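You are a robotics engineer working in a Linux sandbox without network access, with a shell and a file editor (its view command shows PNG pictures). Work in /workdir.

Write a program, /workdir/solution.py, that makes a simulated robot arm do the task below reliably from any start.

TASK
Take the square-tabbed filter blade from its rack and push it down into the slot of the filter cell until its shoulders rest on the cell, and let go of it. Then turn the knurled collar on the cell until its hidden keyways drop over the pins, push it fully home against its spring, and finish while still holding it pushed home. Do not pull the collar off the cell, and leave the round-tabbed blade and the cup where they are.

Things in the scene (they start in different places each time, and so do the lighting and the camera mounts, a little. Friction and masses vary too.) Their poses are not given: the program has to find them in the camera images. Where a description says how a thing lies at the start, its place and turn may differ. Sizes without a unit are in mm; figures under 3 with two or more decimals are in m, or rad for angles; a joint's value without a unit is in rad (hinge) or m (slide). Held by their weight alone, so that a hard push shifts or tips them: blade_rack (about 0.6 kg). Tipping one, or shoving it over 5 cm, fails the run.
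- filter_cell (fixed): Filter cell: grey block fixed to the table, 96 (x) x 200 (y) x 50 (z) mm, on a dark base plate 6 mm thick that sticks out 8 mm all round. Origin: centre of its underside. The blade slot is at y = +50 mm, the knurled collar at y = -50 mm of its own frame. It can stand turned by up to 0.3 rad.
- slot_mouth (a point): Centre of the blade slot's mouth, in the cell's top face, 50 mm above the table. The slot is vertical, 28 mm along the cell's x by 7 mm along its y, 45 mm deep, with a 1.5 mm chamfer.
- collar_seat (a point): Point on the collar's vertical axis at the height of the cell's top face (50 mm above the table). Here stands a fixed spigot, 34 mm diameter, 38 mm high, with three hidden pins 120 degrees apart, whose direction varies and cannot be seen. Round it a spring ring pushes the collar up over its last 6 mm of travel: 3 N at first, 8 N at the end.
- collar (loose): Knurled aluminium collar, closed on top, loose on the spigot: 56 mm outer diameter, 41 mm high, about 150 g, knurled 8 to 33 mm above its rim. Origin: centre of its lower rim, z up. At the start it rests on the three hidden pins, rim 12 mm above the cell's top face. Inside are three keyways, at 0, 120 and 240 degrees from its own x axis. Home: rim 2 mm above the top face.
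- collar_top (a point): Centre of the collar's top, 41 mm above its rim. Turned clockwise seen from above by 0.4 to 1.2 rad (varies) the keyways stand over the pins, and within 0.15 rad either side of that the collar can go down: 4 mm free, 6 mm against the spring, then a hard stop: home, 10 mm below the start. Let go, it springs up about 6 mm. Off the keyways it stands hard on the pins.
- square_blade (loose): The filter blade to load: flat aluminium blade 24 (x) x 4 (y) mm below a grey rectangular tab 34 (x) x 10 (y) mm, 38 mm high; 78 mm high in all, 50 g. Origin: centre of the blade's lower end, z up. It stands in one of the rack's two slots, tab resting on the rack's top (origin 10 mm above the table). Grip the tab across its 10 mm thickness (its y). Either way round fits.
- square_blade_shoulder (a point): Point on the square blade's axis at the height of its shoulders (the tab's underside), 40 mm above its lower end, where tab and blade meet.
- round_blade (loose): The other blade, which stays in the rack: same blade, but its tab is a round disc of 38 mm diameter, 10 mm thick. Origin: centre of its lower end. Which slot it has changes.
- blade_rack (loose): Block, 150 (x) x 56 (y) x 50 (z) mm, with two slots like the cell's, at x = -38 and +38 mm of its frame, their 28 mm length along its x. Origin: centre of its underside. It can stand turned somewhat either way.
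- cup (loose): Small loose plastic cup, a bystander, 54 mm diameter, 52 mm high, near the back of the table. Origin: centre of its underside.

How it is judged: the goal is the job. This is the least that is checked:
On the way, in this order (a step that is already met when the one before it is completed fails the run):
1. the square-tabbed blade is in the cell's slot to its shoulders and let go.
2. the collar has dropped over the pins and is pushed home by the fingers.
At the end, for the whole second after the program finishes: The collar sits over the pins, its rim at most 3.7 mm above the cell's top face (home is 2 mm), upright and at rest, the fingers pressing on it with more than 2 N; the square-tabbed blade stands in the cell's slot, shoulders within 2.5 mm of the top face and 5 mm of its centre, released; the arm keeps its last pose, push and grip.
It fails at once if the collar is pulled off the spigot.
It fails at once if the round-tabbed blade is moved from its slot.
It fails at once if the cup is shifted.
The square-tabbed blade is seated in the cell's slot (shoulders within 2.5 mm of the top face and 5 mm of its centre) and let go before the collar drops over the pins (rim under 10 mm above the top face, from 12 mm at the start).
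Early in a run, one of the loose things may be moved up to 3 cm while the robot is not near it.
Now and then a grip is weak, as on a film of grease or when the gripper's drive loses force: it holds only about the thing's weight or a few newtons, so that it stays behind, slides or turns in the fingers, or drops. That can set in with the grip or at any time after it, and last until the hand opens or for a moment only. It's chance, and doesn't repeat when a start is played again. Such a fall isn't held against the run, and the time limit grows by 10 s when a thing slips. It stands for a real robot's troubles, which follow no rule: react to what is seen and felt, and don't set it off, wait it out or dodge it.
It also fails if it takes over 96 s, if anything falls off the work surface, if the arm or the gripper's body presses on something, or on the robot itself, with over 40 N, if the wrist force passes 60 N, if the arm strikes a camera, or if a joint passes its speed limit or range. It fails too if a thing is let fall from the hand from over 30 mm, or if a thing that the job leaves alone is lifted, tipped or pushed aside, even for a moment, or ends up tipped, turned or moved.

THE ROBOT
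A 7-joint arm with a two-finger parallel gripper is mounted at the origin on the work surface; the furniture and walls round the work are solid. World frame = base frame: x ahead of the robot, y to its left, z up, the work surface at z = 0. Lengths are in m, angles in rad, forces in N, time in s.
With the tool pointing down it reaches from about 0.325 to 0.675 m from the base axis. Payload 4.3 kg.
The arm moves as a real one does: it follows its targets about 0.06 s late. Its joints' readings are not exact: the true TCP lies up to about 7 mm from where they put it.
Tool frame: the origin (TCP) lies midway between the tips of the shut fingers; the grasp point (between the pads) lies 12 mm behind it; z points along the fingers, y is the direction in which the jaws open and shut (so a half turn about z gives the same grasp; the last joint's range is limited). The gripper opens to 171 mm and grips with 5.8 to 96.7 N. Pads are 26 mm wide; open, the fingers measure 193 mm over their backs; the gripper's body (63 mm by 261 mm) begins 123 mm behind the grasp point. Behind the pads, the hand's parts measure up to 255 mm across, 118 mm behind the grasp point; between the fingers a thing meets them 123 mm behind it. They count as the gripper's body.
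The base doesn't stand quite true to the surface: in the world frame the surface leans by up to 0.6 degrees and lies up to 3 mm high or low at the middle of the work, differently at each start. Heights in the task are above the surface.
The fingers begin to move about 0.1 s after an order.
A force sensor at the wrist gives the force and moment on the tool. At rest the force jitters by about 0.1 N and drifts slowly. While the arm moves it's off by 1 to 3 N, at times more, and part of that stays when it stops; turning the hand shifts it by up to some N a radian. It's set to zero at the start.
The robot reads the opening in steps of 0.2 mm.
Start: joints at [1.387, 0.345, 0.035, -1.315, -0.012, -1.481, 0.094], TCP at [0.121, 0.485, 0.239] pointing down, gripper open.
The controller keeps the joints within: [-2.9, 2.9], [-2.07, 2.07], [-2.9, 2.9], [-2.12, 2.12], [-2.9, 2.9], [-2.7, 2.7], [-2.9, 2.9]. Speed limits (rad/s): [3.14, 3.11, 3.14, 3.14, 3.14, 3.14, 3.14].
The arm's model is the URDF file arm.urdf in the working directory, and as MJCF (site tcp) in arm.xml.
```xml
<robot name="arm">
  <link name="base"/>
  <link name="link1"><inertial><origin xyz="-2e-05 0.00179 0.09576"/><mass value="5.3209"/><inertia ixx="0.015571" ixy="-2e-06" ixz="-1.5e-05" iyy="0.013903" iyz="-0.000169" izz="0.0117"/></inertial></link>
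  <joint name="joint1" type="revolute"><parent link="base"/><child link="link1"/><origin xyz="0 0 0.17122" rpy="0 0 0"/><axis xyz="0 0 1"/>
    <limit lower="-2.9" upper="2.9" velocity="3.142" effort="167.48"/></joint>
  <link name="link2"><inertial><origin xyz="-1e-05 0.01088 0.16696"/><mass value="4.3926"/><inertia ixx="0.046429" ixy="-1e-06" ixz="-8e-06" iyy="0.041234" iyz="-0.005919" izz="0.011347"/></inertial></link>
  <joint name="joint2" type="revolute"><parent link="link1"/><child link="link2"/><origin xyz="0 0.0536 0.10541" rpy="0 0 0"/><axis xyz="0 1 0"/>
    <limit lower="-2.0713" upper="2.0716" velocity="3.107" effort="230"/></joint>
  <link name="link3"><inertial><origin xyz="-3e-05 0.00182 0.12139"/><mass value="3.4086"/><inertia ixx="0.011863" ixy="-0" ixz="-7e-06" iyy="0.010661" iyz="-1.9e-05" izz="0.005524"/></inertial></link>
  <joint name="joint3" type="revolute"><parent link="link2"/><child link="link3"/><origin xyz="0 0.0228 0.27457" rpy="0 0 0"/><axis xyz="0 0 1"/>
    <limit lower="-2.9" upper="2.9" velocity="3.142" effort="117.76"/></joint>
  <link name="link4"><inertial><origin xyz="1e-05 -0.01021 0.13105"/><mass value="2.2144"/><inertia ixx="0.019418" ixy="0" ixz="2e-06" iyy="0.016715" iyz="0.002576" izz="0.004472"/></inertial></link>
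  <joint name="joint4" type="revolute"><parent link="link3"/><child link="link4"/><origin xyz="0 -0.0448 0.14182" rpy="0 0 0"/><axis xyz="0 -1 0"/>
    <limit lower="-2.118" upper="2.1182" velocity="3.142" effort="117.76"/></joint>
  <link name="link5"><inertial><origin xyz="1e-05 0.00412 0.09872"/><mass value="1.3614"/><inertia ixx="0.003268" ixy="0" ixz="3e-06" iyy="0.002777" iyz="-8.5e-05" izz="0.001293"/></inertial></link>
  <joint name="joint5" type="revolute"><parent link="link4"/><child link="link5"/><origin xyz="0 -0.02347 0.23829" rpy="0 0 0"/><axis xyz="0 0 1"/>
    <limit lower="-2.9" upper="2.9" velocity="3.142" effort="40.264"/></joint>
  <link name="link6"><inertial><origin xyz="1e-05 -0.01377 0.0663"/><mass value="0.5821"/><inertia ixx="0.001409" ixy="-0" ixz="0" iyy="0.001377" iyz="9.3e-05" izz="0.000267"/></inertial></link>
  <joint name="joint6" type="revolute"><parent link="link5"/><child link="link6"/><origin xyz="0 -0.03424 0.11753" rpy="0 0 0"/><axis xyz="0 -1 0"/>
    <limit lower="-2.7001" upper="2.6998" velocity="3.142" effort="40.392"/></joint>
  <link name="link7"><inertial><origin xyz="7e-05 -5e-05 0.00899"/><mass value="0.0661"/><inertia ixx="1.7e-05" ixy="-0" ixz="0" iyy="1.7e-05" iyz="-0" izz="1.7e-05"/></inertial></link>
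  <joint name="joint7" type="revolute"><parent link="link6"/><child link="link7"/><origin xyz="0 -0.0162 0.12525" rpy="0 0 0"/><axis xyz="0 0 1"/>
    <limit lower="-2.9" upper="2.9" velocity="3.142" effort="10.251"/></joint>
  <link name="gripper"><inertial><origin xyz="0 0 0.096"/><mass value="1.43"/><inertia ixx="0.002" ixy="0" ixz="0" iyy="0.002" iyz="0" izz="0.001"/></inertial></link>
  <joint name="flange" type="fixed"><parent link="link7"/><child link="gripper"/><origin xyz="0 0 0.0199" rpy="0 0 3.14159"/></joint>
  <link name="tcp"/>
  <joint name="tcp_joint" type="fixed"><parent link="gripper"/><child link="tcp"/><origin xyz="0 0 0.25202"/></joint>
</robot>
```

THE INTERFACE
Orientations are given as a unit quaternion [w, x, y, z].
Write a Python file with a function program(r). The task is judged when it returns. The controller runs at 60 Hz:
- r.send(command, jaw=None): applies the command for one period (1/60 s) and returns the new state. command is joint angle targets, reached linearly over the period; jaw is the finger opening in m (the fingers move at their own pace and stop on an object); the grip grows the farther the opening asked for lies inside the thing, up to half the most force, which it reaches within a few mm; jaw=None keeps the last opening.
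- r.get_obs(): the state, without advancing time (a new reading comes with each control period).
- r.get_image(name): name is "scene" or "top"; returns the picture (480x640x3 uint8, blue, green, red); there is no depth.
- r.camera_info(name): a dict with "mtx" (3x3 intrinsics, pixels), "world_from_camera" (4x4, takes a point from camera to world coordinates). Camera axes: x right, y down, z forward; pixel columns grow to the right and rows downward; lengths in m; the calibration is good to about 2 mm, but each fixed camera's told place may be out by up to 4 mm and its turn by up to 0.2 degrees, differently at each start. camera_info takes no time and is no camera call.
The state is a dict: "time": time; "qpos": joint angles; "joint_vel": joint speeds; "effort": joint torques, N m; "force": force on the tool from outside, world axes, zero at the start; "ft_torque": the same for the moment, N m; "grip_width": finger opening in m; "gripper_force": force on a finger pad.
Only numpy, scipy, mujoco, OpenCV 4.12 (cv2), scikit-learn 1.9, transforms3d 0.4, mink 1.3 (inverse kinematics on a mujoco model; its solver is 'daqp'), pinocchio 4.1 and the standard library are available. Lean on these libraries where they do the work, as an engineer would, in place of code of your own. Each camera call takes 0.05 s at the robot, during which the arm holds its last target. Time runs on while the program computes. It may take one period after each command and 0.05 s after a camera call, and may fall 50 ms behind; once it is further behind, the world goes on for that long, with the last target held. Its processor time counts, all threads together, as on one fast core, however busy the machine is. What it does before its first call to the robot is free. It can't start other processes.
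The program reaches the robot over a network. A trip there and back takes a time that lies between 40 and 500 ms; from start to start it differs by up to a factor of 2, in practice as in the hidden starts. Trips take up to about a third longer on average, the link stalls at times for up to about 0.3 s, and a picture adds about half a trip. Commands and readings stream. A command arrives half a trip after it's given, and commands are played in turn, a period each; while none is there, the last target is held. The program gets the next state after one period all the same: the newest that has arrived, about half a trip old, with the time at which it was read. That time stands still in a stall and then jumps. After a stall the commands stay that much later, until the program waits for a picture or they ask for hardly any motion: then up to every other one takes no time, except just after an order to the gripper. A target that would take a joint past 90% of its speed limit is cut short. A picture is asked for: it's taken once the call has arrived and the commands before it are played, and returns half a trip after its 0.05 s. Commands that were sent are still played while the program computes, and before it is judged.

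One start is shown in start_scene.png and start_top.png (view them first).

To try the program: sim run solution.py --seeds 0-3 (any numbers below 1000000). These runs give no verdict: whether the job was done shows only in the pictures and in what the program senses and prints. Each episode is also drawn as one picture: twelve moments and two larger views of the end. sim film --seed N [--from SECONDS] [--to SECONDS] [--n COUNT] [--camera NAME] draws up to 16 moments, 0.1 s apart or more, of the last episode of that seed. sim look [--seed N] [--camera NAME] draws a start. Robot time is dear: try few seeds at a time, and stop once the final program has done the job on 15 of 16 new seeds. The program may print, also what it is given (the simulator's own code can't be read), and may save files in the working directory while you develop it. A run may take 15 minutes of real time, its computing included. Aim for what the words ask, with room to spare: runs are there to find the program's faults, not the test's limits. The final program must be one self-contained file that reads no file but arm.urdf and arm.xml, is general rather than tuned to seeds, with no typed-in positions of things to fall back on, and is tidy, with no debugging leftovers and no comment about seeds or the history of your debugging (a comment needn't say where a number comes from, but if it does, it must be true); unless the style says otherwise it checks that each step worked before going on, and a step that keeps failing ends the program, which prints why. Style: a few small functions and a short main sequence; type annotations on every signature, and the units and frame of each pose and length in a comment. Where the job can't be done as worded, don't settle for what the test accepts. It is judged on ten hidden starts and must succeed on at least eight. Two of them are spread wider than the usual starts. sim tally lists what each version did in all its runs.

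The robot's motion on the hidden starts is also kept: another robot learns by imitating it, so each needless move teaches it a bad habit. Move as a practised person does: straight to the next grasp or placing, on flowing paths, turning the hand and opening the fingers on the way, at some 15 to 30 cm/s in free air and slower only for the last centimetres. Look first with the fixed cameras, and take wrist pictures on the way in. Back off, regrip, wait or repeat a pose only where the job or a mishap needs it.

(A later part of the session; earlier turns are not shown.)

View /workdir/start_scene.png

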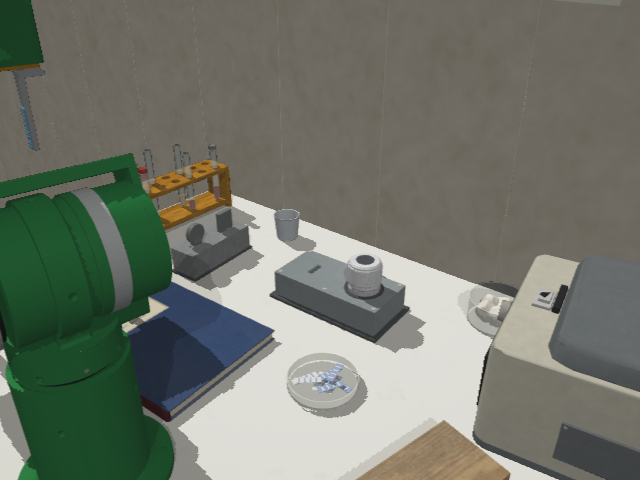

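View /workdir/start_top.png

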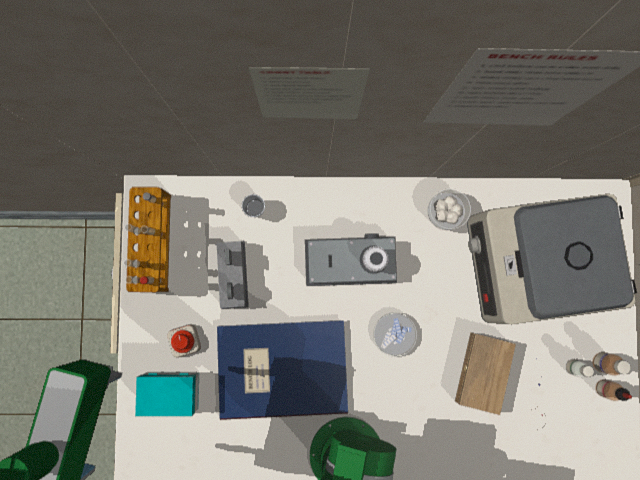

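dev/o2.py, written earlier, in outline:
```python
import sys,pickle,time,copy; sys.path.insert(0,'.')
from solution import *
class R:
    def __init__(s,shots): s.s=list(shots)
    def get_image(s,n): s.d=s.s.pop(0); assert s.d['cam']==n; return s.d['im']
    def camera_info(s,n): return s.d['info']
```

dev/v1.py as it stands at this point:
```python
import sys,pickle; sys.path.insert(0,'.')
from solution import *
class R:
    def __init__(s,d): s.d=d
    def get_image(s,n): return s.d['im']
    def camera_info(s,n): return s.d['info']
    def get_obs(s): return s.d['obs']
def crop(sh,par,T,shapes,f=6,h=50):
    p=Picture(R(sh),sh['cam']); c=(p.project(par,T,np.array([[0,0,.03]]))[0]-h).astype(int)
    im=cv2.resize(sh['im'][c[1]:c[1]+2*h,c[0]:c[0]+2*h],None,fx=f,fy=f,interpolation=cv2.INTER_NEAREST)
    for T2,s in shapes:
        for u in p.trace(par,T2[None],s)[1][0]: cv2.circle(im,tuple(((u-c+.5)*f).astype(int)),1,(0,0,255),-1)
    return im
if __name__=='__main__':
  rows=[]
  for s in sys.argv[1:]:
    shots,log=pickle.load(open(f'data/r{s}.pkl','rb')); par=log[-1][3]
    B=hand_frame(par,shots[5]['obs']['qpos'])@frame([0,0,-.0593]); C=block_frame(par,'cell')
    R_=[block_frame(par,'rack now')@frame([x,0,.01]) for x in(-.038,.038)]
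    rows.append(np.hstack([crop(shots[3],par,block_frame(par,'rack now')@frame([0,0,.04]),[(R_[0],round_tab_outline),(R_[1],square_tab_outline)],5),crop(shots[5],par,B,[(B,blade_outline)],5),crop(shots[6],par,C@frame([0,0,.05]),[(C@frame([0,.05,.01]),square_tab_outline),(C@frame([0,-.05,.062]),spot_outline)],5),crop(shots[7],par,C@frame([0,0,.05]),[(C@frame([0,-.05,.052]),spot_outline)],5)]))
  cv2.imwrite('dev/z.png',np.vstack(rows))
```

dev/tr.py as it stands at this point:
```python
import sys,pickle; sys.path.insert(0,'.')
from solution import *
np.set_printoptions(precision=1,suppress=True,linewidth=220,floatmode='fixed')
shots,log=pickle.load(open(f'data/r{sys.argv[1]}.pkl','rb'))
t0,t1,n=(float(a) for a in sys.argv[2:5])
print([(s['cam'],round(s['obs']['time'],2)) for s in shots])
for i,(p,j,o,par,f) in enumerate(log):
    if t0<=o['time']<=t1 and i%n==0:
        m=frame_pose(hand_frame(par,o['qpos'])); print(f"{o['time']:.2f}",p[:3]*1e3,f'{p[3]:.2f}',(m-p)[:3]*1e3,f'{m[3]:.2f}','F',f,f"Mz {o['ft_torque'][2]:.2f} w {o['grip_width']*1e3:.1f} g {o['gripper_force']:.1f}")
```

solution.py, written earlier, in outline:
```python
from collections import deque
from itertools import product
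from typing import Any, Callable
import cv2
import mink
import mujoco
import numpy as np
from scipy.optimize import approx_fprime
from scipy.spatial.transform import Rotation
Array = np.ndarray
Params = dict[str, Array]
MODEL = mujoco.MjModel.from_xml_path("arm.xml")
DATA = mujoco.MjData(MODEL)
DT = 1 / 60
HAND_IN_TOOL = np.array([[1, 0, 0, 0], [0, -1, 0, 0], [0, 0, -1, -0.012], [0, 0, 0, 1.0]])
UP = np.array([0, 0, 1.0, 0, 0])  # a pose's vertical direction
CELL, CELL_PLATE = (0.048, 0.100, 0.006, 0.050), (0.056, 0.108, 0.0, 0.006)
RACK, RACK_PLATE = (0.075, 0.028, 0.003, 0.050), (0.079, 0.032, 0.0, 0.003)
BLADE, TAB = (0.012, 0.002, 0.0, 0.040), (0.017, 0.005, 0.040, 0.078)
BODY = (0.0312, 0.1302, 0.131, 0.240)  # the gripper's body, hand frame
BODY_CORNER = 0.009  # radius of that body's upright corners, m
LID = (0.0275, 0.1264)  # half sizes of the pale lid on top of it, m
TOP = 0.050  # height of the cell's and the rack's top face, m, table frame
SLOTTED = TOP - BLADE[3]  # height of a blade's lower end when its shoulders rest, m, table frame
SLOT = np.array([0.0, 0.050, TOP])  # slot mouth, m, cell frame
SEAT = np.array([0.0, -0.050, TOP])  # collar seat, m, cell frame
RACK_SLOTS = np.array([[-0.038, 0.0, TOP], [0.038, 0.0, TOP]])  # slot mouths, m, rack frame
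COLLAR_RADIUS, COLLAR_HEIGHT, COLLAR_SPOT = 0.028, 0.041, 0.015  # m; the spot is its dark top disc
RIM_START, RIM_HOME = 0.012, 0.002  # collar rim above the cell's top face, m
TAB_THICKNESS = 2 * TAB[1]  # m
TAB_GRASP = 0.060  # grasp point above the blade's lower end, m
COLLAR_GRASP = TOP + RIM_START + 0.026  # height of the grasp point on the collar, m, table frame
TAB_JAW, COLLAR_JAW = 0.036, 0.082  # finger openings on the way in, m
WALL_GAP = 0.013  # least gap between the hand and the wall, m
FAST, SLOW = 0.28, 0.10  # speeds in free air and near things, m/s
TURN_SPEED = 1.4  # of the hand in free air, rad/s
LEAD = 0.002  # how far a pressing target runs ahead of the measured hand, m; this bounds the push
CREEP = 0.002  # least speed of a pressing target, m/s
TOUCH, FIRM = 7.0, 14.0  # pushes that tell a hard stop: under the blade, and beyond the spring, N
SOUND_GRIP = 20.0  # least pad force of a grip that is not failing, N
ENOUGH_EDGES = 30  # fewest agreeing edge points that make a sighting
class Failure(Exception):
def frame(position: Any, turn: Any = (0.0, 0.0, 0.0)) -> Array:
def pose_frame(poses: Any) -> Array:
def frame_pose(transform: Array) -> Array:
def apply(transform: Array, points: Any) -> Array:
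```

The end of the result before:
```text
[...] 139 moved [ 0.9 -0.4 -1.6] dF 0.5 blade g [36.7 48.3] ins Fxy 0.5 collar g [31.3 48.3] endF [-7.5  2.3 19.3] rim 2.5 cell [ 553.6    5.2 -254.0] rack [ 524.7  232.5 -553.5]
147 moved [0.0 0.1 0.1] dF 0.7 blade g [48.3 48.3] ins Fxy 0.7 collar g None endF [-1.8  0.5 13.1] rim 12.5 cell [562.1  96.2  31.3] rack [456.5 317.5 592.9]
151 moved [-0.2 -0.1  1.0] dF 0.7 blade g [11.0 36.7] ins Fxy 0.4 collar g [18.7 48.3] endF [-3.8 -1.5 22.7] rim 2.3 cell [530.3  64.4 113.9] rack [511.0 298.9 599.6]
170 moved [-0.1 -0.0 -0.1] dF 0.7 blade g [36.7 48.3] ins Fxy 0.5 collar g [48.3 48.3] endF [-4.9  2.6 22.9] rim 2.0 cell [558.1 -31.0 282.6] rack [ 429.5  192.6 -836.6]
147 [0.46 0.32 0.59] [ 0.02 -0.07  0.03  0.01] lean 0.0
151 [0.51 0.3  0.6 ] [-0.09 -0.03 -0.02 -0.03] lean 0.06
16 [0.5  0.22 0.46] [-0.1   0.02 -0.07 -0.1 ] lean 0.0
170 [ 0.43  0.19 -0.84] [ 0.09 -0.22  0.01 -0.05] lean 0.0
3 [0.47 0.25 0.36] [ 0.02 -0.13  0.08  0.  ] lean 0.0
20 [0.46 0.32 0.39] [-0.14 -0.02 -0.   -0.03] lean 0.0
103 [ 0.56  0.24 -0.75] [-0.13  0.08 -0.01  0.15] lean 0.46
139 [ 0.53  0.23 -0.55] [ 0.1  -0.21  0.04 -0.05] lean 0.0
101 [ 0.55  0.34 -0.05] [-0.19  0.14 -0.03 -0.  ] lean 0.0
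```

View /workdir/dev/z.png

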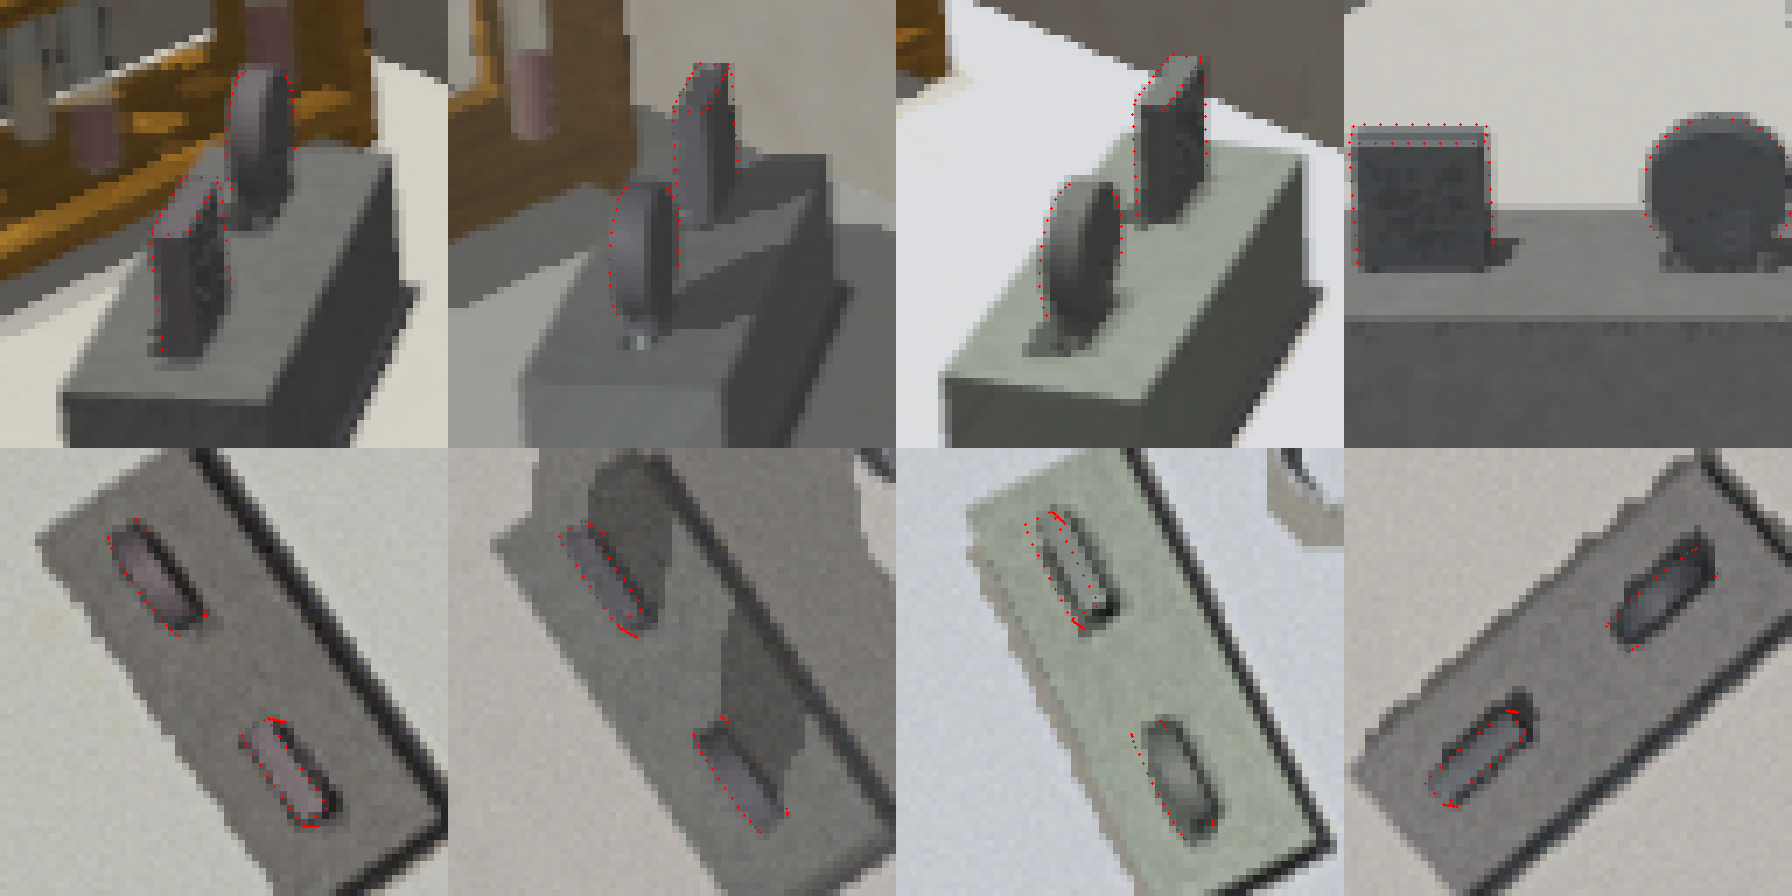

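```bash
cd /workdir; cat > dev/miss.py <<'E'
import sys; sys.path.insert(0,'dev')
from o2 import *
from v1 import crop
rows=[]
for s in sys.argv[1:]:
    shots,log=pickle.load(open(f'data/r{s}.pkl','rb')); ims=[]
    F=np.array([l[4][2] for l in log]); 
    for k,sh in enumerate(shots):
        if k<4 or sh['cam']!='scene' or sh['obs']['grip_width']>.02: continue
        p=log[sh['i']+1][3]; lean=log[shots[3]['i']+80][0][4]
        held=pose_frame([0,0,0,0,-lean])@frame([0,0,-.0593]); H=hand_frame(p,sh['obs']['qpos'])
        j=sh['i']+30; j+=np.argmax(F[j:]>7); C=np.linalg.inv(block_frame(p,'cell'))
        print(s,k,'slip',(frame_pose(find_held_blade(pic(sh),p,held))-frame_pose(held))*1e3,'tip at contact',frame_pose(C@hand_frame(p,log[j][2]['qpos'])@held)*1e3,'cmd',frame_pose(C@pose_frame(log[j][0])@held)*1e3,log[j][4],p['joints']*1e3)
        if len(ims)<4: ims.append(crop(sh,p,H@held,[(H@held,blade_outline),(block_frame(p,'cell'),cell_outline)],6,40))
    rows.append(np.hstack(ims))
cv2.imwrite('dev/z.png',np.vstack(rows))
E
python dev/miss.py 147 103; python dev/tr.py 147 8 12.5 6
```

View /workdir/dev/z.png

```text
147 4 slip [ -3.6    0.     0.11   0.   -60.  ] tip at contact [ 4.01 50.1  49.08  0.06 61.09] cmd [ 3.6  50.   47.14 -0.   60.  ] [-1.55  0.02  7.08] [-1.84  2.74 -2.15  0.09 -6.19 -3.86  2.31]
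147 6 slip [0. 0. 0. 0. 0.] tip at contact [ 3.7  50.51 49.06 -0.06 60.59] cmd [ 3.6  50.   47.23  0.   60.  ] [-1.75 -0.3   7.45] [-2.36  3.65 -2.56  1.62 -6.18 -4.41  2.16]
147 8 slip [0. 0. 0. 0. 0.] tip at contact [ 3.72 48.11 49.06 -0.51 60.49] cmd [ 3.6  48.   47.19 -0.   60.  ] [-1.65 -0.49  7.34] [-2.55  4.28 -2.57  2.3  -6.06 -4.98  2.21]
147 10 slip [0. 0. 0. 0. 0.] tip at contact [ 3.98 52.65 50.23  0.52 61.1 ] cmd [ 3.6 52.  48.3 -0.  60. ] [-1.34  0.3   7.28] [-2.63  4.75 -2.56  2.83 -5.96 -5.37  2.22]
103 4 slip [0. 0. 0. 0. 0.] tip at contact [ 1.12 49.41 49.33 -0.54  1.62] cmd [-0.   50.   47.63 -0.   -0.  ] [-1.42  0.18  7.74] [-0.59  0.88 -1.3   0.35 -4.07 -1.11 -1.9 ]
103 6 slip [0. 0. 0. 0. 0.] tip at contact [ 1.14 49.46 49.34 -0.48  1.65] cmd [-0.  50.  47.7  0.  -0. ] [-1.13  0.18  7.07] [-0.59  1.44 -2.41  0.65 -4.9   0.09 -1.52]
103 8 slip [0. 0. 0. 0. 0.] tip at contact [ 1.36 47.32 49.45 -0.42  2.04] cmd [-0.   48.   47.48  0.   -0.  ] [-1.19  0.38  7.34] [-0.5   1.79 -2.62  0.68 -5.44  0.28 -1.11]
103 10 slip [0. 0. 0. 0. 0.] tip at contact [ 1.26 51.4   9.39 -0.47  1.3 ] cmd [-0.   52.    7.76  0.   -0.  ] [-1.92  0.83  8.31] [-0.25  2.1  -2.88  0.67 -5.74  0.42 -0.73]
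[('top', 0.38), ('scene', 0.9), ('top', 4.0), ('scene', 4.51), ('scene', 9.32), ('top', 13.22), ('scene', 13.74), ('top', 17.23), ('scene', 17.73), ('top', 21.37), ('scene', 21.88)]
8.00 [558.3 146.3 149.9] 0.04 [-64.1  74.0  13.5] 0.30 F [ 0.1  0.2 -0.8] Mz -0.04 w 9.7 g 48.3
8.11 [559.3 145.1 145.6] 0.03 [-44.9  53.0  17.2] 0.22 F [-0.4  0.3 -1.0] Mz -0.04 w 9.7 g 48.3
8.22 [559.3 145.1 144.4] 0.03 [-23.5  29.7  17.6] 0.13 F [-0.5  0.1 -0.7] Mz -0.03 w 9.7 g 48.3
8.33 [559.3 145.1 144.3] 0.03 [-8.0 12.6 14.7] 0.07 F [ 0.3 -1.4 -0.3] Mz -0.04 w 9.7 g 48.3
8.44 [559.3 145.1 144.3] 0.03 [-2.8  3.0  7.6] 0.04 F [ 0.6 -1.4 -0.2] Mz -0.05 w 9.7 g 48.3
8.54 [559.3 145.1 144.3] 0.03 [-0.2  2.4  3.4] 0.03 F [-0.4 -1.0 -1.3] Mz -0.05 w 9.7 g 48.3
8.62 [559.3 145.1 144.3] 0.03 [0.3 2.5 2.2] 0.03 F [-0.7 -0.2 -0.9] Mz -0.05 w 9.7 g 48.3
8.74 [559.3 145.1 144.3] 0.03 [0.2 2.0 1.6] 0.03 F [-1.0 -0.4 -0.4] Mz -0.04 w 9.7 g 48.3
9.39 [559.3 145.1 144.3] 0.03 [ 0.4  0.9 -0.3] 0.03 F [0.0 0.0 0.0] Mz -0.04 w 9.7 g 48.3
9.48 [559.3 145.1 144.0] 0.03 [0.3 0.9 0.0] 0.03 F [ 0.1 -0.1 -0.0] Mz -0.05 w 9.7 g 48.3
9.59 [559.4 145.2 141.2] 0.03 [0.4 0.6 2.9] 0.03 F [-0.1 -0.0 -0.0] Mz -0.04 w 9.7 g 48.3
9.69 [559.5 145.5 134.2] 0.03 [ 0.3 -0.0  9.9] 0.03 F [ 0.2  0.0 -0.2] Mz -0.01 w 9.7 g 48.3
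9.80 [559.6 145.7 125.5] 0.03 [ 0.0 -0.8 18.5] 0.03 F [0.3 0.1 0.0] Mz -0.04 w 9.7 g 48.3
9.90 [559.7 145.9 118.5] 0.03 [-0.1 -1.5 24.0] 0.03 F [-0.0  0.0  0.6] Mz -0.06 w 9.7 g 48.3
9.99 [559.7 145.9 113.9] 0.03 [-0.2 -2.1 23.2] 0.03 F [0.5 0.1 0.4] Mz -0.04 w 9.7 g 48.3
10.00 [559.7 145.9 111.8] 0.03 [-0.2 -2.2 24.7] 0.03 F [1.1 0.4 0.1] Mz -0.04 w 9.7 g 48.3
10.00 [559.7 145.9 111.3] 0.03 [-0.2 -2.2 25.1] 0.03 F [1.1 0.4 0.1] Mz -0.04 w 9.7 g 48.3
10.30 [559.7 145.9 110.5] 0.03 [-1.5 -3.9  5.8] 0.03 F [-0.1 -0.5 -1.1] Mz -0.03 w 9.7 g 48.3
10.37 [559.7 145.9 109.7] 0.03 [-1.4 -3.4  7.0] 0.03 F [ 0.1 -0.3 -0.4] Mz -0.03 w 9.7 g 48.3
10.48 [559.7 145.9 109.4] 0.03 [ 0.9 -1.6  7.4] 0.03 F [ 0.1 -0.3  1.1] Mz -0.04 w 9.7 g 48.3
10.60 [559.7 145.9 109.3] 0.03 [ 0.6 -0.5  4.1] 0.03 F [ 0.3 -0.2 -0.3] Mz -0.04 w 9.7 g 48.3
10.68 [559.7 145.9 109.1] 0.03 [ 0.6 -0.2  3.5] 0.03 F [ 0.1 -0.3 -0.1] Mz -0.04 w 9.7 g 48.3
10.78 [559.7 145.9 108.9] 0.03 [0.6 0.1 3.6] 0.03 F [ 0.3 -0.2 -0.1] Mz -0.05 w 9.7 g 48.3
10.85 [559.7 145.9 108.7] 0.03 [0.7 0.2 3.4] 0.03 F [ 0.2 -0.0 -0.1] Mz -0.04 w 9.7 g 48.3
10.99 [559.7 145.9 108.5] 0.03 [0.6 0.2 3.0] 0.03 F [ 0.3 -0.1 -0.1] Mz -0.04 w 9.7 g 48.3
11.09 [559.7 145.9 108.3] 0.03 [0.7 0.2 3.0] 0.03 F [ 0.3 -0.0 -0.0] Mz -0.03 w 9.7 g 48.3
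11.19 [559.7 145.9 108.1] 0.03 [0.4 0.2 2.2] 0.03 F [ 0.2 -0.1 -0.3] Mz -0.05 w 9.7 g 48.3
11.29 [559.7 145.9 107.8] 0.03 [0.2 0.1 1.6] 0.03 F [ 0.4 -0.3 -0.1] Mz -0.04 w 9.7 g 48.3
11.39 [559.7 145.9 107.3] 0.03 [0.1 0.1 1.4] 0.03 F [ 0.3 -0.5  0.1] Mz -0.05 w 9.7 g 48.3
11.50 [559.7 145.9 106.8] 0.03 [0.1 0.0 1.6] 0.03 F [-0.1 -0.2  1.3] Mz -0.04 w 9.7 g 48.3
11.58 [559.7 145.9 106.6] 0.03 [0.2 0.1 1.8] 0.03 F [-0.5 -0.3  2.6] Mz -0.03 w 9.7 g 48.3
11.69 [559.7 145.9 106.4] 0.03 [0.3 0.1 1.9] 0.03 F [-1.1 -0.2  5.5] Mz -0.03 w 9.7 g 48.3
11.78 [559.7 145.9 106.4] 0.03 [0.4 0.1 1.8] 0.03 F [-2.3  0.2  9.5] Mz -0.05 w 9.7 g 48.3
11.90 [559.7 145.9 108.1] 0.03 [0.5 0.1 0.0] 0.03 F [-3.0 -0.1 12.4] Mz -0.03 w 9.7 g 48.3
11.98 [559.7 145.9 113.5] 0.03 [ 0.6  0.1 -5.4] 0.03 F [-3.5 -0.0 13.9] Mz -0.01 w 9.7 g 48.3
12.08 [559.7 145.9 120.3] 0.03 [  0.6   0.1 -12.2] 0.03 F [-3.8  0.1 15.1] Mz -0.03 w 9.7 g 48.3
12.18 [559.7 145.9 123.8] 0.03 [  0.6   0.1 -15.7] 0.03 F [-3.7  0.1 15.1] Mz -0.03 w 9.7 g 48.3
12.29 [559.7 145.9 124.3] 0.03 [  0.5   0.1 -16.2] 0.03 F [-3.6  0.1 14.9] Mz -0.01 w 9.7 g 48.3
12.39 [559.7 145.9 124.3] 0.03 [ -1.8  -0.9 -14.5] 0.03 F [0.1 0.0 0.7] Mz -0.05 w 9.7 g 48.3
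12.47 [559.7 145.9 124.3] 0.03 [-1.9 -1.2 -9.1] 0.03 F [-0.0 -0.6 -0.8] Mz -0.05 w 9.7 g 48.3
```

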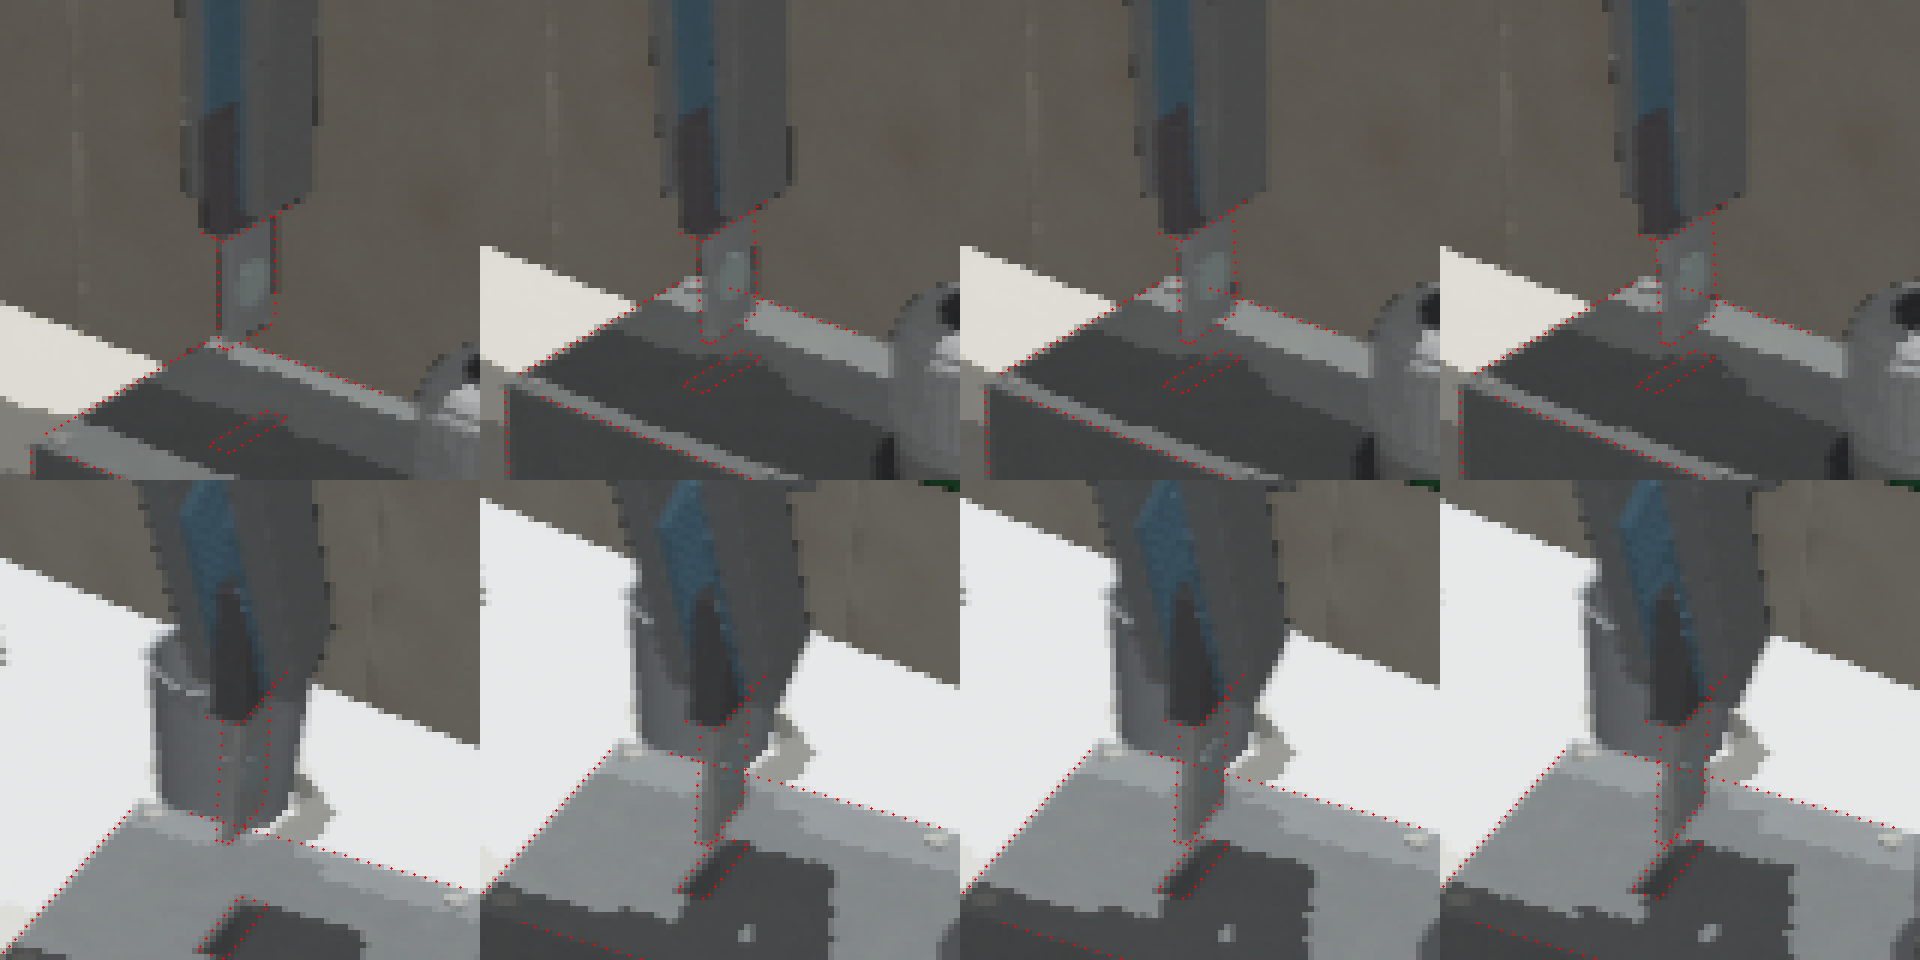

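```bash
cd /workdir; cat > dev/cal.py <<'E'
import sys,glob,re; sys.path.insert(0,'dev')
from o2 import *
import solution as S
seeds=sorted(int(re.findall(r'\d+',f)[0]) for f in glob.glob('data/r[0-9]*.pkl'))
names='lidx lidy lidz botx boty botz flx fly offx offy'.split(); N=len(names)
H=np.zeros((N,N)); g=np.zeros(N); lat=[]
for s in seeds:
    shots,log=pickle.load(open(f'data/r{s}.pkl','rb')); P=[pic(x) for x in shots]
    w=survey(R(shots[:2])); w.see(['hand'],P[2:4],10)
    k=4 if shots[4]['cam']=='scene' else 5
    for x in P[4:k+1]: w.see(['hand'],[x],10)
    p=w.params; A=[];b=[]
    for (n,pc),(J,v) in list(w.equations.items()):
        D=np.zeros((len(v),N))
        if n=='hand':
            J,v=sight(p,n,pc,0); T=hand_frame(p,pc.readings); pts,px,nr=pc.edges(p,T,hand_outline,0); sg=np.sign(pts); D=np.zeros((len(v),N))
            lid=np.isclose(pts[:,2],BODY[3]); bot=np.isclose(pts[:,2],BODY[2]); fl=~lid&~bot; al=lid|True
            for i,(m,ax,sn) in enumerate([(lid,0,1),(lid,1,1),(lid,2,0),(bot,0,1),(bot,1,1),(bot,2,0),(fl,0,1),(fl,1,1),(al,0,0),(al,1,0)]):
                q=pts.copy(); q[m,ax]+=1e-5*(sg[m,ax] if sn else 1); D[:,i]=np.sum((pc.project(p,T,q)-pc.project(p,T,pts))*nr,1)/1e-5
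        A.append(np.c_[J,D]); b.append(v)
    A=np.vstack(A); b=np.concatenate(b); n=len(SCALE); r=A[:,:n]@pack(p)-b; W=1/(1+(r/.5)**2)
    M=(A.T*W)@A; M[:n,:n]+=np.diag(SCALE**-2); y=A.T@(W*b)
    K=M[n:,:n]@np.linalg.inv(M[:n,:n]); H+=M[n:,n:]-K@M[:n,n:]; g+=y[n:]-K@y[:n]
    lean=log[shots[3]['i']+80][0][4]; held=pose_frame([0,0,0,0,-lean])@frame([0,0,-.0593]); T=hand_frame(p,P[k].readings)@held
    pts,px,nr=P[k].edges(p,T,lambda e:flanks(BLADE,e),1); d=np.sum((px-P[k].project(p,T,pts))*nr,1)*np.sign(nr[:,0])
    L,Rr=(np.median(d[nr[:,0]*q>0]) if (nr[:,0]*q>0).any() else np.nan for q in(1,-1)); lat.append((L+Rr)/2)
    print(s,np.array([L,Rr]),round(lean,2),p['cell'],[round(float(np.median(np.abs(J@pack(p)-v))),2) for (n_,_),(J,v) in w.equations.items() if n_=='hand'])
H+=np.eye(N)/.003**2
print(dict(zip(names,(np.linalg.solve(H,g)*1e3).round(2))),np.sqrt(np.diag(np.linalg.inv(H)))*1e3,np.nanmean(lat),np.nanstd(lat))
E
OMP_NUM_THREADS=1 python dev/cal.py
```

```text
0 [ 0.64 -0.03] 0.0 [ 0.46  0.05 -0.29] [0.15, 0.16, 0.12, 0.16]
1 [-0.08 -0.31] 0.0 [ 0.44 -0.07  0.27] [0.12, 0.17, 0.15, 0.17]
2 [ 0.08 -0.35] 0.0 [ 0.53 -0.05 -0.25] [0.16, 0.17, 0.15, 0.14]
3 [ 0.48 -0.22] 0.0 [ 0.46 -0.    0.05] [0.15, 0.19, 0.15, 0.17]
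4 [ 0.14 -0.  ] 0.1 [ 0.48 -0.08 -0.25] [0.11, 0.16, 0.14, 0.15]
5 [ 0.54 -0.42] 0.0 [ 0.43  0.09 -0.13] [0.1, 0.15, 0.15]
6 [ 0.42 -0.17] 0.0 [ 0.54  0.01 -0.07] [0.14, 0.15, 0.11, 0.17]
7 [ 0.43 -0.29] 0.0 [ 0.47  0.03 -0.16] [0.15, 0.15, 0.16, 0.16]
8 [ 0.2 -0.4] 0.0 [ 0.49 -0.02  0.17] [0.1, 0.18, 0.11, 0.17]
9 [ 0.6  -0.18] 0.0 [ 0.5  -0.02  0.17] [0.14, 0.17, 0.21]
10 [ 0.32 -0.43] 0.0 [ 0.4  -0.13 -0.21] [0.14, 0.19, 0.17, 0.14]
11 [-0.39 -0.43] 0.0 [ 0.42 -0.1  -0.28] [0.11, 0.2, 0.17, 0.16]
12 [1.21 1.25] 0.0 [ 0.49  0.06 -0.19] [0.12, 0.15, 0.11, 0.15]
13 [ 0.45 -0.47] 0.0 [ 0.54 -0.02 -0.14] [0.15, 0.14, 0.17, 0.17]
14 [0.13 0.01] 0.0 [0.52 0.02 0.22] [0.14, 0.21, 0.13, 0.21]
15 [ 0.74 -0.02] 0.0 [ 0.43 -0.09 -0.27] [0.14, 0.17, 0.17]
16 [ 0.17 -0.65] 0.0 [ 0.49 -0.05 -0.09] [0.15, 0.2, 0.19]
17 [ 0.22 -1.03] 0.0 [ 0.52 -0.05 -0.08] [0.11, 0.17, 0.2]
18 [-0.09 -0.14] 0.0 [ 0.55  0.12 -0.25] [0.1, 0.19, 0.23]
19 [-0.22 -0.71] 0.0 [ 0.44  0.12 -0.26] [0.13, 0.16, 0.13]
20 [1.3  0.15] 0.0 [0.47 0.03 0.01] [0.13, 0.18, 0.21]
101 [ 0.23 -0.57] 0.0 [ 0.48 -0.02  0.06] [0.12, 0.17, 0.18]
103 [0.22  nan] 0.46 [ 0.46 -0.08  0.22] [0.09, 0.14, 0.12]
139 [ 0.35 -0.01] 0.0 [ 0.55  0.01 -0.25] [0.11, 0.14, 0.19]
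147 [-0.9  -1.04] 0.0 [0.56 0.1  0.03] [0.12, 0.16, 0.21]
151 [0.77 0.59] 0.04 [0.53 0.06 0.11] [0.18, 0.15, 0.18]
170 [-0.48 -0.21] 0.0 [ 0.56 -0.03  0.28] [0.1, 0.13, 0.19]
{'lidx': np.float64(-0.13), 'lidy': np.float64(-0.25), 'lidz': np.float64(0.22), 'botx': np.float64(-0.39), 'boty': np.float64(-0.18), 'botz': np.float64(-0.13), 'flx': np.float64(-0.44), 'fly': np.float64(-0.02), 'offx': np.float64(1.15), 'offy': np.float64(-0.11)} [0.03 0.07 0.38 0.14 0.17 0.39 0.11 0.11 0.29 0.27] 0.02247674313649658 0.4211270540789231
```

```bash
cd /workdir; sed -i 's/^H+=np.eye(N)\/.003\*\*2/H+=np.diag([.003**-2]*8+[1e12]*2)/' dev/cal.py; OMP_NUM_THREADS=1 python dev/cal.py | tail -1
cat > dev/m2.py <<'E'
import sys; sys.path.insert(0,'dev')
from o2 import *
from v1 import crop
shots,log=pickle.load(open('data/r103.pkl','rb')); p=log[-1][3]; lean=log[shots[3]['i']+80][0][4]; held=pose_frame([0,0,0,0,-lean])@frame([0,0,-.0593])
F=np.array([l[4][2] for l in log]); C=np.linalg.inv(block_frame(p,'cell'))
for k in(4,6,8,10):
    j=shots[k]['i']+30; j+=np.argmax(F[j:]>7); print(frame_pose(C@hand_frame(p,log[j][2]['qpos'])@held)*1e3, log[j][2]['qpos'], log[j][2]['ft_torque']-log[j-40][2]['ft_torque'])
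print({k:v*1e3 for k,v in p.items()})
ims=[]
for k in(3,4,10):
    H=hand_frame(p,shots[k]['obs']['qpos']); ims.append(np.vstack([crop(shots[k],p,H@held,[(H@held,blade_outline)],14,22)[:600,:600],crop(shots[k],p,H@frame([0,0,.15]),[(H,hand_outline)],4,75)]))
H=hand_frame(p,shots[2]['obs']['qpos']);H2=hand_frame(p,shots[9]['obs']['qpos'])
ims.append(np.vstack([crop(shots[2],p,H@frame([0,0,.2]),[(H,hand_outline)],3,100),crop(shots[9],p,H2@frame([0,0,.2]),[(H2,hand_outline)],3,100)]))
cv2.imwrite('dev/z.png',np.hstack(ims[1:]))
E
python dev/m2.py; python dev/tr.py 103 21 28 10
```

View /workdir/dev/z.png

```text
{'lidx': np.float64(-0.13), 'lidy': np.float64(-0.26), 'lidz': np.float64(0.15), 'botx': np.float64(-0.38), 'boty': np.float64(-0.21), 'botz': np.float64(-0.18), 'flx': np.float64(-0.39), 'fly': np.float64(-0.08), 'offx': np.float64(0.0), 'offy': np.float64(0.0)} [0.03 0.07 0.38 0.14 0.17 0.39 0.11 0.11 0.   0.  ] 0.02247674313649658 0.4211270540789231
[ 0.52 48.48 49.25 -1.99  1.16] [ 0.23  0.15 -0.36 -2.12  0.46 -0.48 -0.7 ] [ 0.41 -0.5   0.14]
[ 0.99 49.26 49.11 -0.7   1.04] [ 0.22  0.15 -0.36 -2.12  0.46 -0.48 -0.7 ] [ 0.5  -0.61  0.13]
[ 1.34 47.24 49.34 -0.51  1.78] [ 0.2   0.15 -0.34 -2.12  0.46 -0.48 -0.71] [ 0.28 -0.46  0.07]
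[ 1.26 51.4   9.39 -0.47  1.3 ] [ 0.29  0.29 -0.47 -2.12  0.77 -0.43 -1.01] [ 0.59 -0.71  0.22]
{'scene': array([-2.96, -2.4 ,  1.47,  1.55, -0.01,  1.37]), 'top': array([ 2.06,  0.98, -1.14, -0.33,  3.26, -1.88]), 'table': array([-1.83,  2.74, -5.58]), 'joints': array([-0.25,  2.1 , -2.88,  0.67, -5.74,  0.42, -0.73]), 'cell': array([464.99, -81.66, 218.33]), 'rack': array([ 555.37,  237.91, -746.99]), 'rack now': array([ 556.04,  238.11, -740.18])}
[('top', 0.38), ('scene', 0.71), ('top', 4.47), ('scene', 4.83), ('scene', 10.09), ('top', 13.62), ('scene', 13.95), ('top', 17.38), ('scene', 17.73), ('top', 21.84), ('scene', 22.2), ('scene', 38.03)]
21.11 [454.6 -34.7 124.2] 0.22 [ 1.6 -0.7  0.3] 0.22 F [0.0 0.1 0.1] Mz -0.09 w 9.7 g 48.3
22.30 [454.6 -34.7 124.2] 0.22 [ 0.8 -0.3  0.4] 0.22 F [0.0 0.0 0.0] Mz -0.09 w 9.7 g 48.3
22.46 [454.4 -33.8 123.2] 0.22 [ 1.0 -1.3  1.4] 0.22 F [-0.5 -0.1 -0.1] Mz -0.09 w 9.7 g 48.3
22.63 [453.8 -31.3 117.1] 0.22 [ 1.6 -3.8  7.4] 0.22 F [-0.3  0.0 -0.1] Mz -0.10 w 9.7 g 48.3
22.80 [453.7 -30.9 111.8] 0.22 [ 0.4 -1.0 11.7] 0.22 F [-0.1  0.1  0.2] Mz -0.08 w 9.7 g 48.3
22.97 [453.7 -30.9 111.1] 0.22 [0.4 0.3 5.4] 0.22 F [-0.1  0.0  0.3] Mz -0.07 w 9.7 g 48.4
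23.13 [453.7 -30.9 109.5] 0.22 [0.3 0.0 2.2] 0.22 F [-0.0  0.2 -0.4] Mz -0.08 w 9.7 g 48.3
23.29 [453.7 -30.9 109.1] 0.22 [0.9 0.1 2.0] 0.22 F [-0.1  0.1  0.0] Mz -0.08 w 9.7 g 48.4
23.47 [453.7 -30.9 108.3] 0.22 [ 0.7 -0.3  1.4] 0.22 F [-0.2 -0.1 -0.0] Mz -0.09 w 9.7 g 48.3
23.62 [453.7 -30.9 107.7] 0.22 [ 0.9 -0.2  1.8] 0.22 F [-0.1  0.1 -0.1] Mz -0.10 w 9.7 g 48.3
23.81 [453.7 -30.9 107.1] 0.22 [ 0.9 -0.2  1.3] 0.22 F [0.0 0.3 0.0] Mz -0.10 w 9.7 g 48.3
23.98 [453.7 -30.9 106.3] 0.22 [ 0.9 -0.2  1.7] 0.22 F [-0.3  0.1  0.0] Mz -0.10 w 9.7 g 48.3
24.12 [453.7 -30.9 105.8] 0.22 [ 0.9 -0.2  1.6] 0.22 F [-0.2  0.1 -0.1] Mz -0.10 w 9.7 g 48.4
24.30 [453.7 -30.9 105.0] 0.22 [ 0.9 -0.2  1.6] 0.22 F [-0.5  0.1 -0.0] Mz -0.10 w 9.7 g 48.4
24.46 [453.7 -30.9 104.4] 0.22 [ 1.0 -0.2  1.7] 0.22 F [-0.4  0.0 -0.0] Mz -0.10 w 9.7 g 48.3
24.63 [453.7 -30.9  99.4] 0.22 [ 0.9 -0.2  5.7] 0.22 F [-0.3 -0.1 -0.2] Mz -0.10 w 9.7 g 48.3
24.80 [453.7 -30.9  89.4] 0.22 [ 1.1 -0.1 15.2] 0.22 F [-0.3  0.0  0.2] Mz -0.10 w 9.7 g 48.3
24.96 [453.7 -30.9  79.4] 0.22 [ 1.4  0.1 18.6] 0.22 F [-0.1  0.4  0.7] Mz -0.09 w 9.9 g 36.7
25.13 [453.7 -30.9  72.3] 0.22 [ 1.1 -0.2 14.5] 0.22 F [-0.2  0.1  0.1] Mz -0.08 w 9.9 g 36.7
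25.28 [453.7 -30.9  70.9] 0.22 [ 1.1 -0.1  6.7] 0.22 F [-0.3  0.1  0.4] Mz -0.08 w 9.9 g 36.7
25.46 [453.7 -30.9  70.3] 0.22 [ 0.7 -0.5  1.0] 0.22 F [-0.3 -0.0 -0.2] Mz -0.10 w 9.9 g 36.7
25.63 [453.7 -30.9  69.4] 0.22 [ 1.1 -0.1  1.9] 0.22 F [-0.1  0.3  0.3] Mz -0.10 w 9.9 g 36.7
25.80 [453.7 -30.9  69.0] 0.22 [ 1.3 -0.1  1.6] 0.22 F [-0.1  0.2  0.2] Mz -0.10 w 9.9 g 36.7
25.94 [453.7 -30.9  68.2] 0.22 [ 1.1 -0.3  1.5] 0.22 F [-0.2  0.1  0.2] Mz -0.09 w 9.9 g 36.7
26.13 [453.7 -30.9  67.6] 0.22 [ 1.1 -0.2  1.7] 0.22 F [-0.3  0.2  0.0] Mz -0.09 w 9.9 g 36.7
26.29 [453.7 -30.9  67.1] 0.22 [ 1.3 -0.3  1.6] 0.22 F [-1.9  0.8  8.3] Mz 0.12 w 9.9 g 36.6
26.45 [453.7 -30.9  67.1] 0.22 [ 1.5 -0.4  1.6] 0.22 F [-4.1  1.3 15.6] Mz 0.15 w 9.9 g 36.7
26.62 [453.7 -30.9  70.9] 0.22 [ 1.7 -0.5 -2.2] 0.22 F [-5.7  2.3 23.6] Mz 0.27 w 9.9 g 36.6
26.80 [453.7 -30.9  90.4] 0.22 [  0.8  -0.5 -23.0] 0.22 F [-0.4  0.3  0.6] Mz -0.09 w 27.0 g 0.0
26.97 [453.8 -31.1 116.2] 0.22 [ -0.6  -4.7 -45.7] 0.21 F [-0.2  0.2 -0.8] Mz -0.12 w 49.9 g 0.0
27.13 [455.9 -40.8 134.6] 0.26 [ -1.8   7.4 -42.1] 0.22 F [-0.0  0.4 -0.2] Mz -0.09 w 72.9 g 0.0
27.29 [462.3 -69.4 138.2] 0.39 [ -7.7  37.0 -20.5] 0.22 F [-0.2  0.1  0.8] Mz -0.07 w 81.6 g 0.0
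27.46 [ 469.4 -101.5  139.1] 0.52 [-15.0  63.4  -5.5] 0.29 F [-2.2  1.5 -0.6] Mz 0.11 w 82.0 g 0.0
27.62 [ 474.8 -125.8  135.9] 0.63 [-11.0  53.0   3.4] 0.41 F [-0.5  0.3  0.6] Mz -0.11 w 82.0 g 0.0
27.80 [ 475.8 -130.5  122.1] 0.65 [-4.9 24.4 15.2] 0.55 F [ 1.2  0.2 -0.3] Mz -0.06 w 82.0 g 0.0
27.95 [ 475.8 -130.5  105.9] 0.65 [-0.2  4.6 25.6] 0.63 F [ 1.9 -0.6  0.9] Mz -0.05 w 82.0 g 0.0
```

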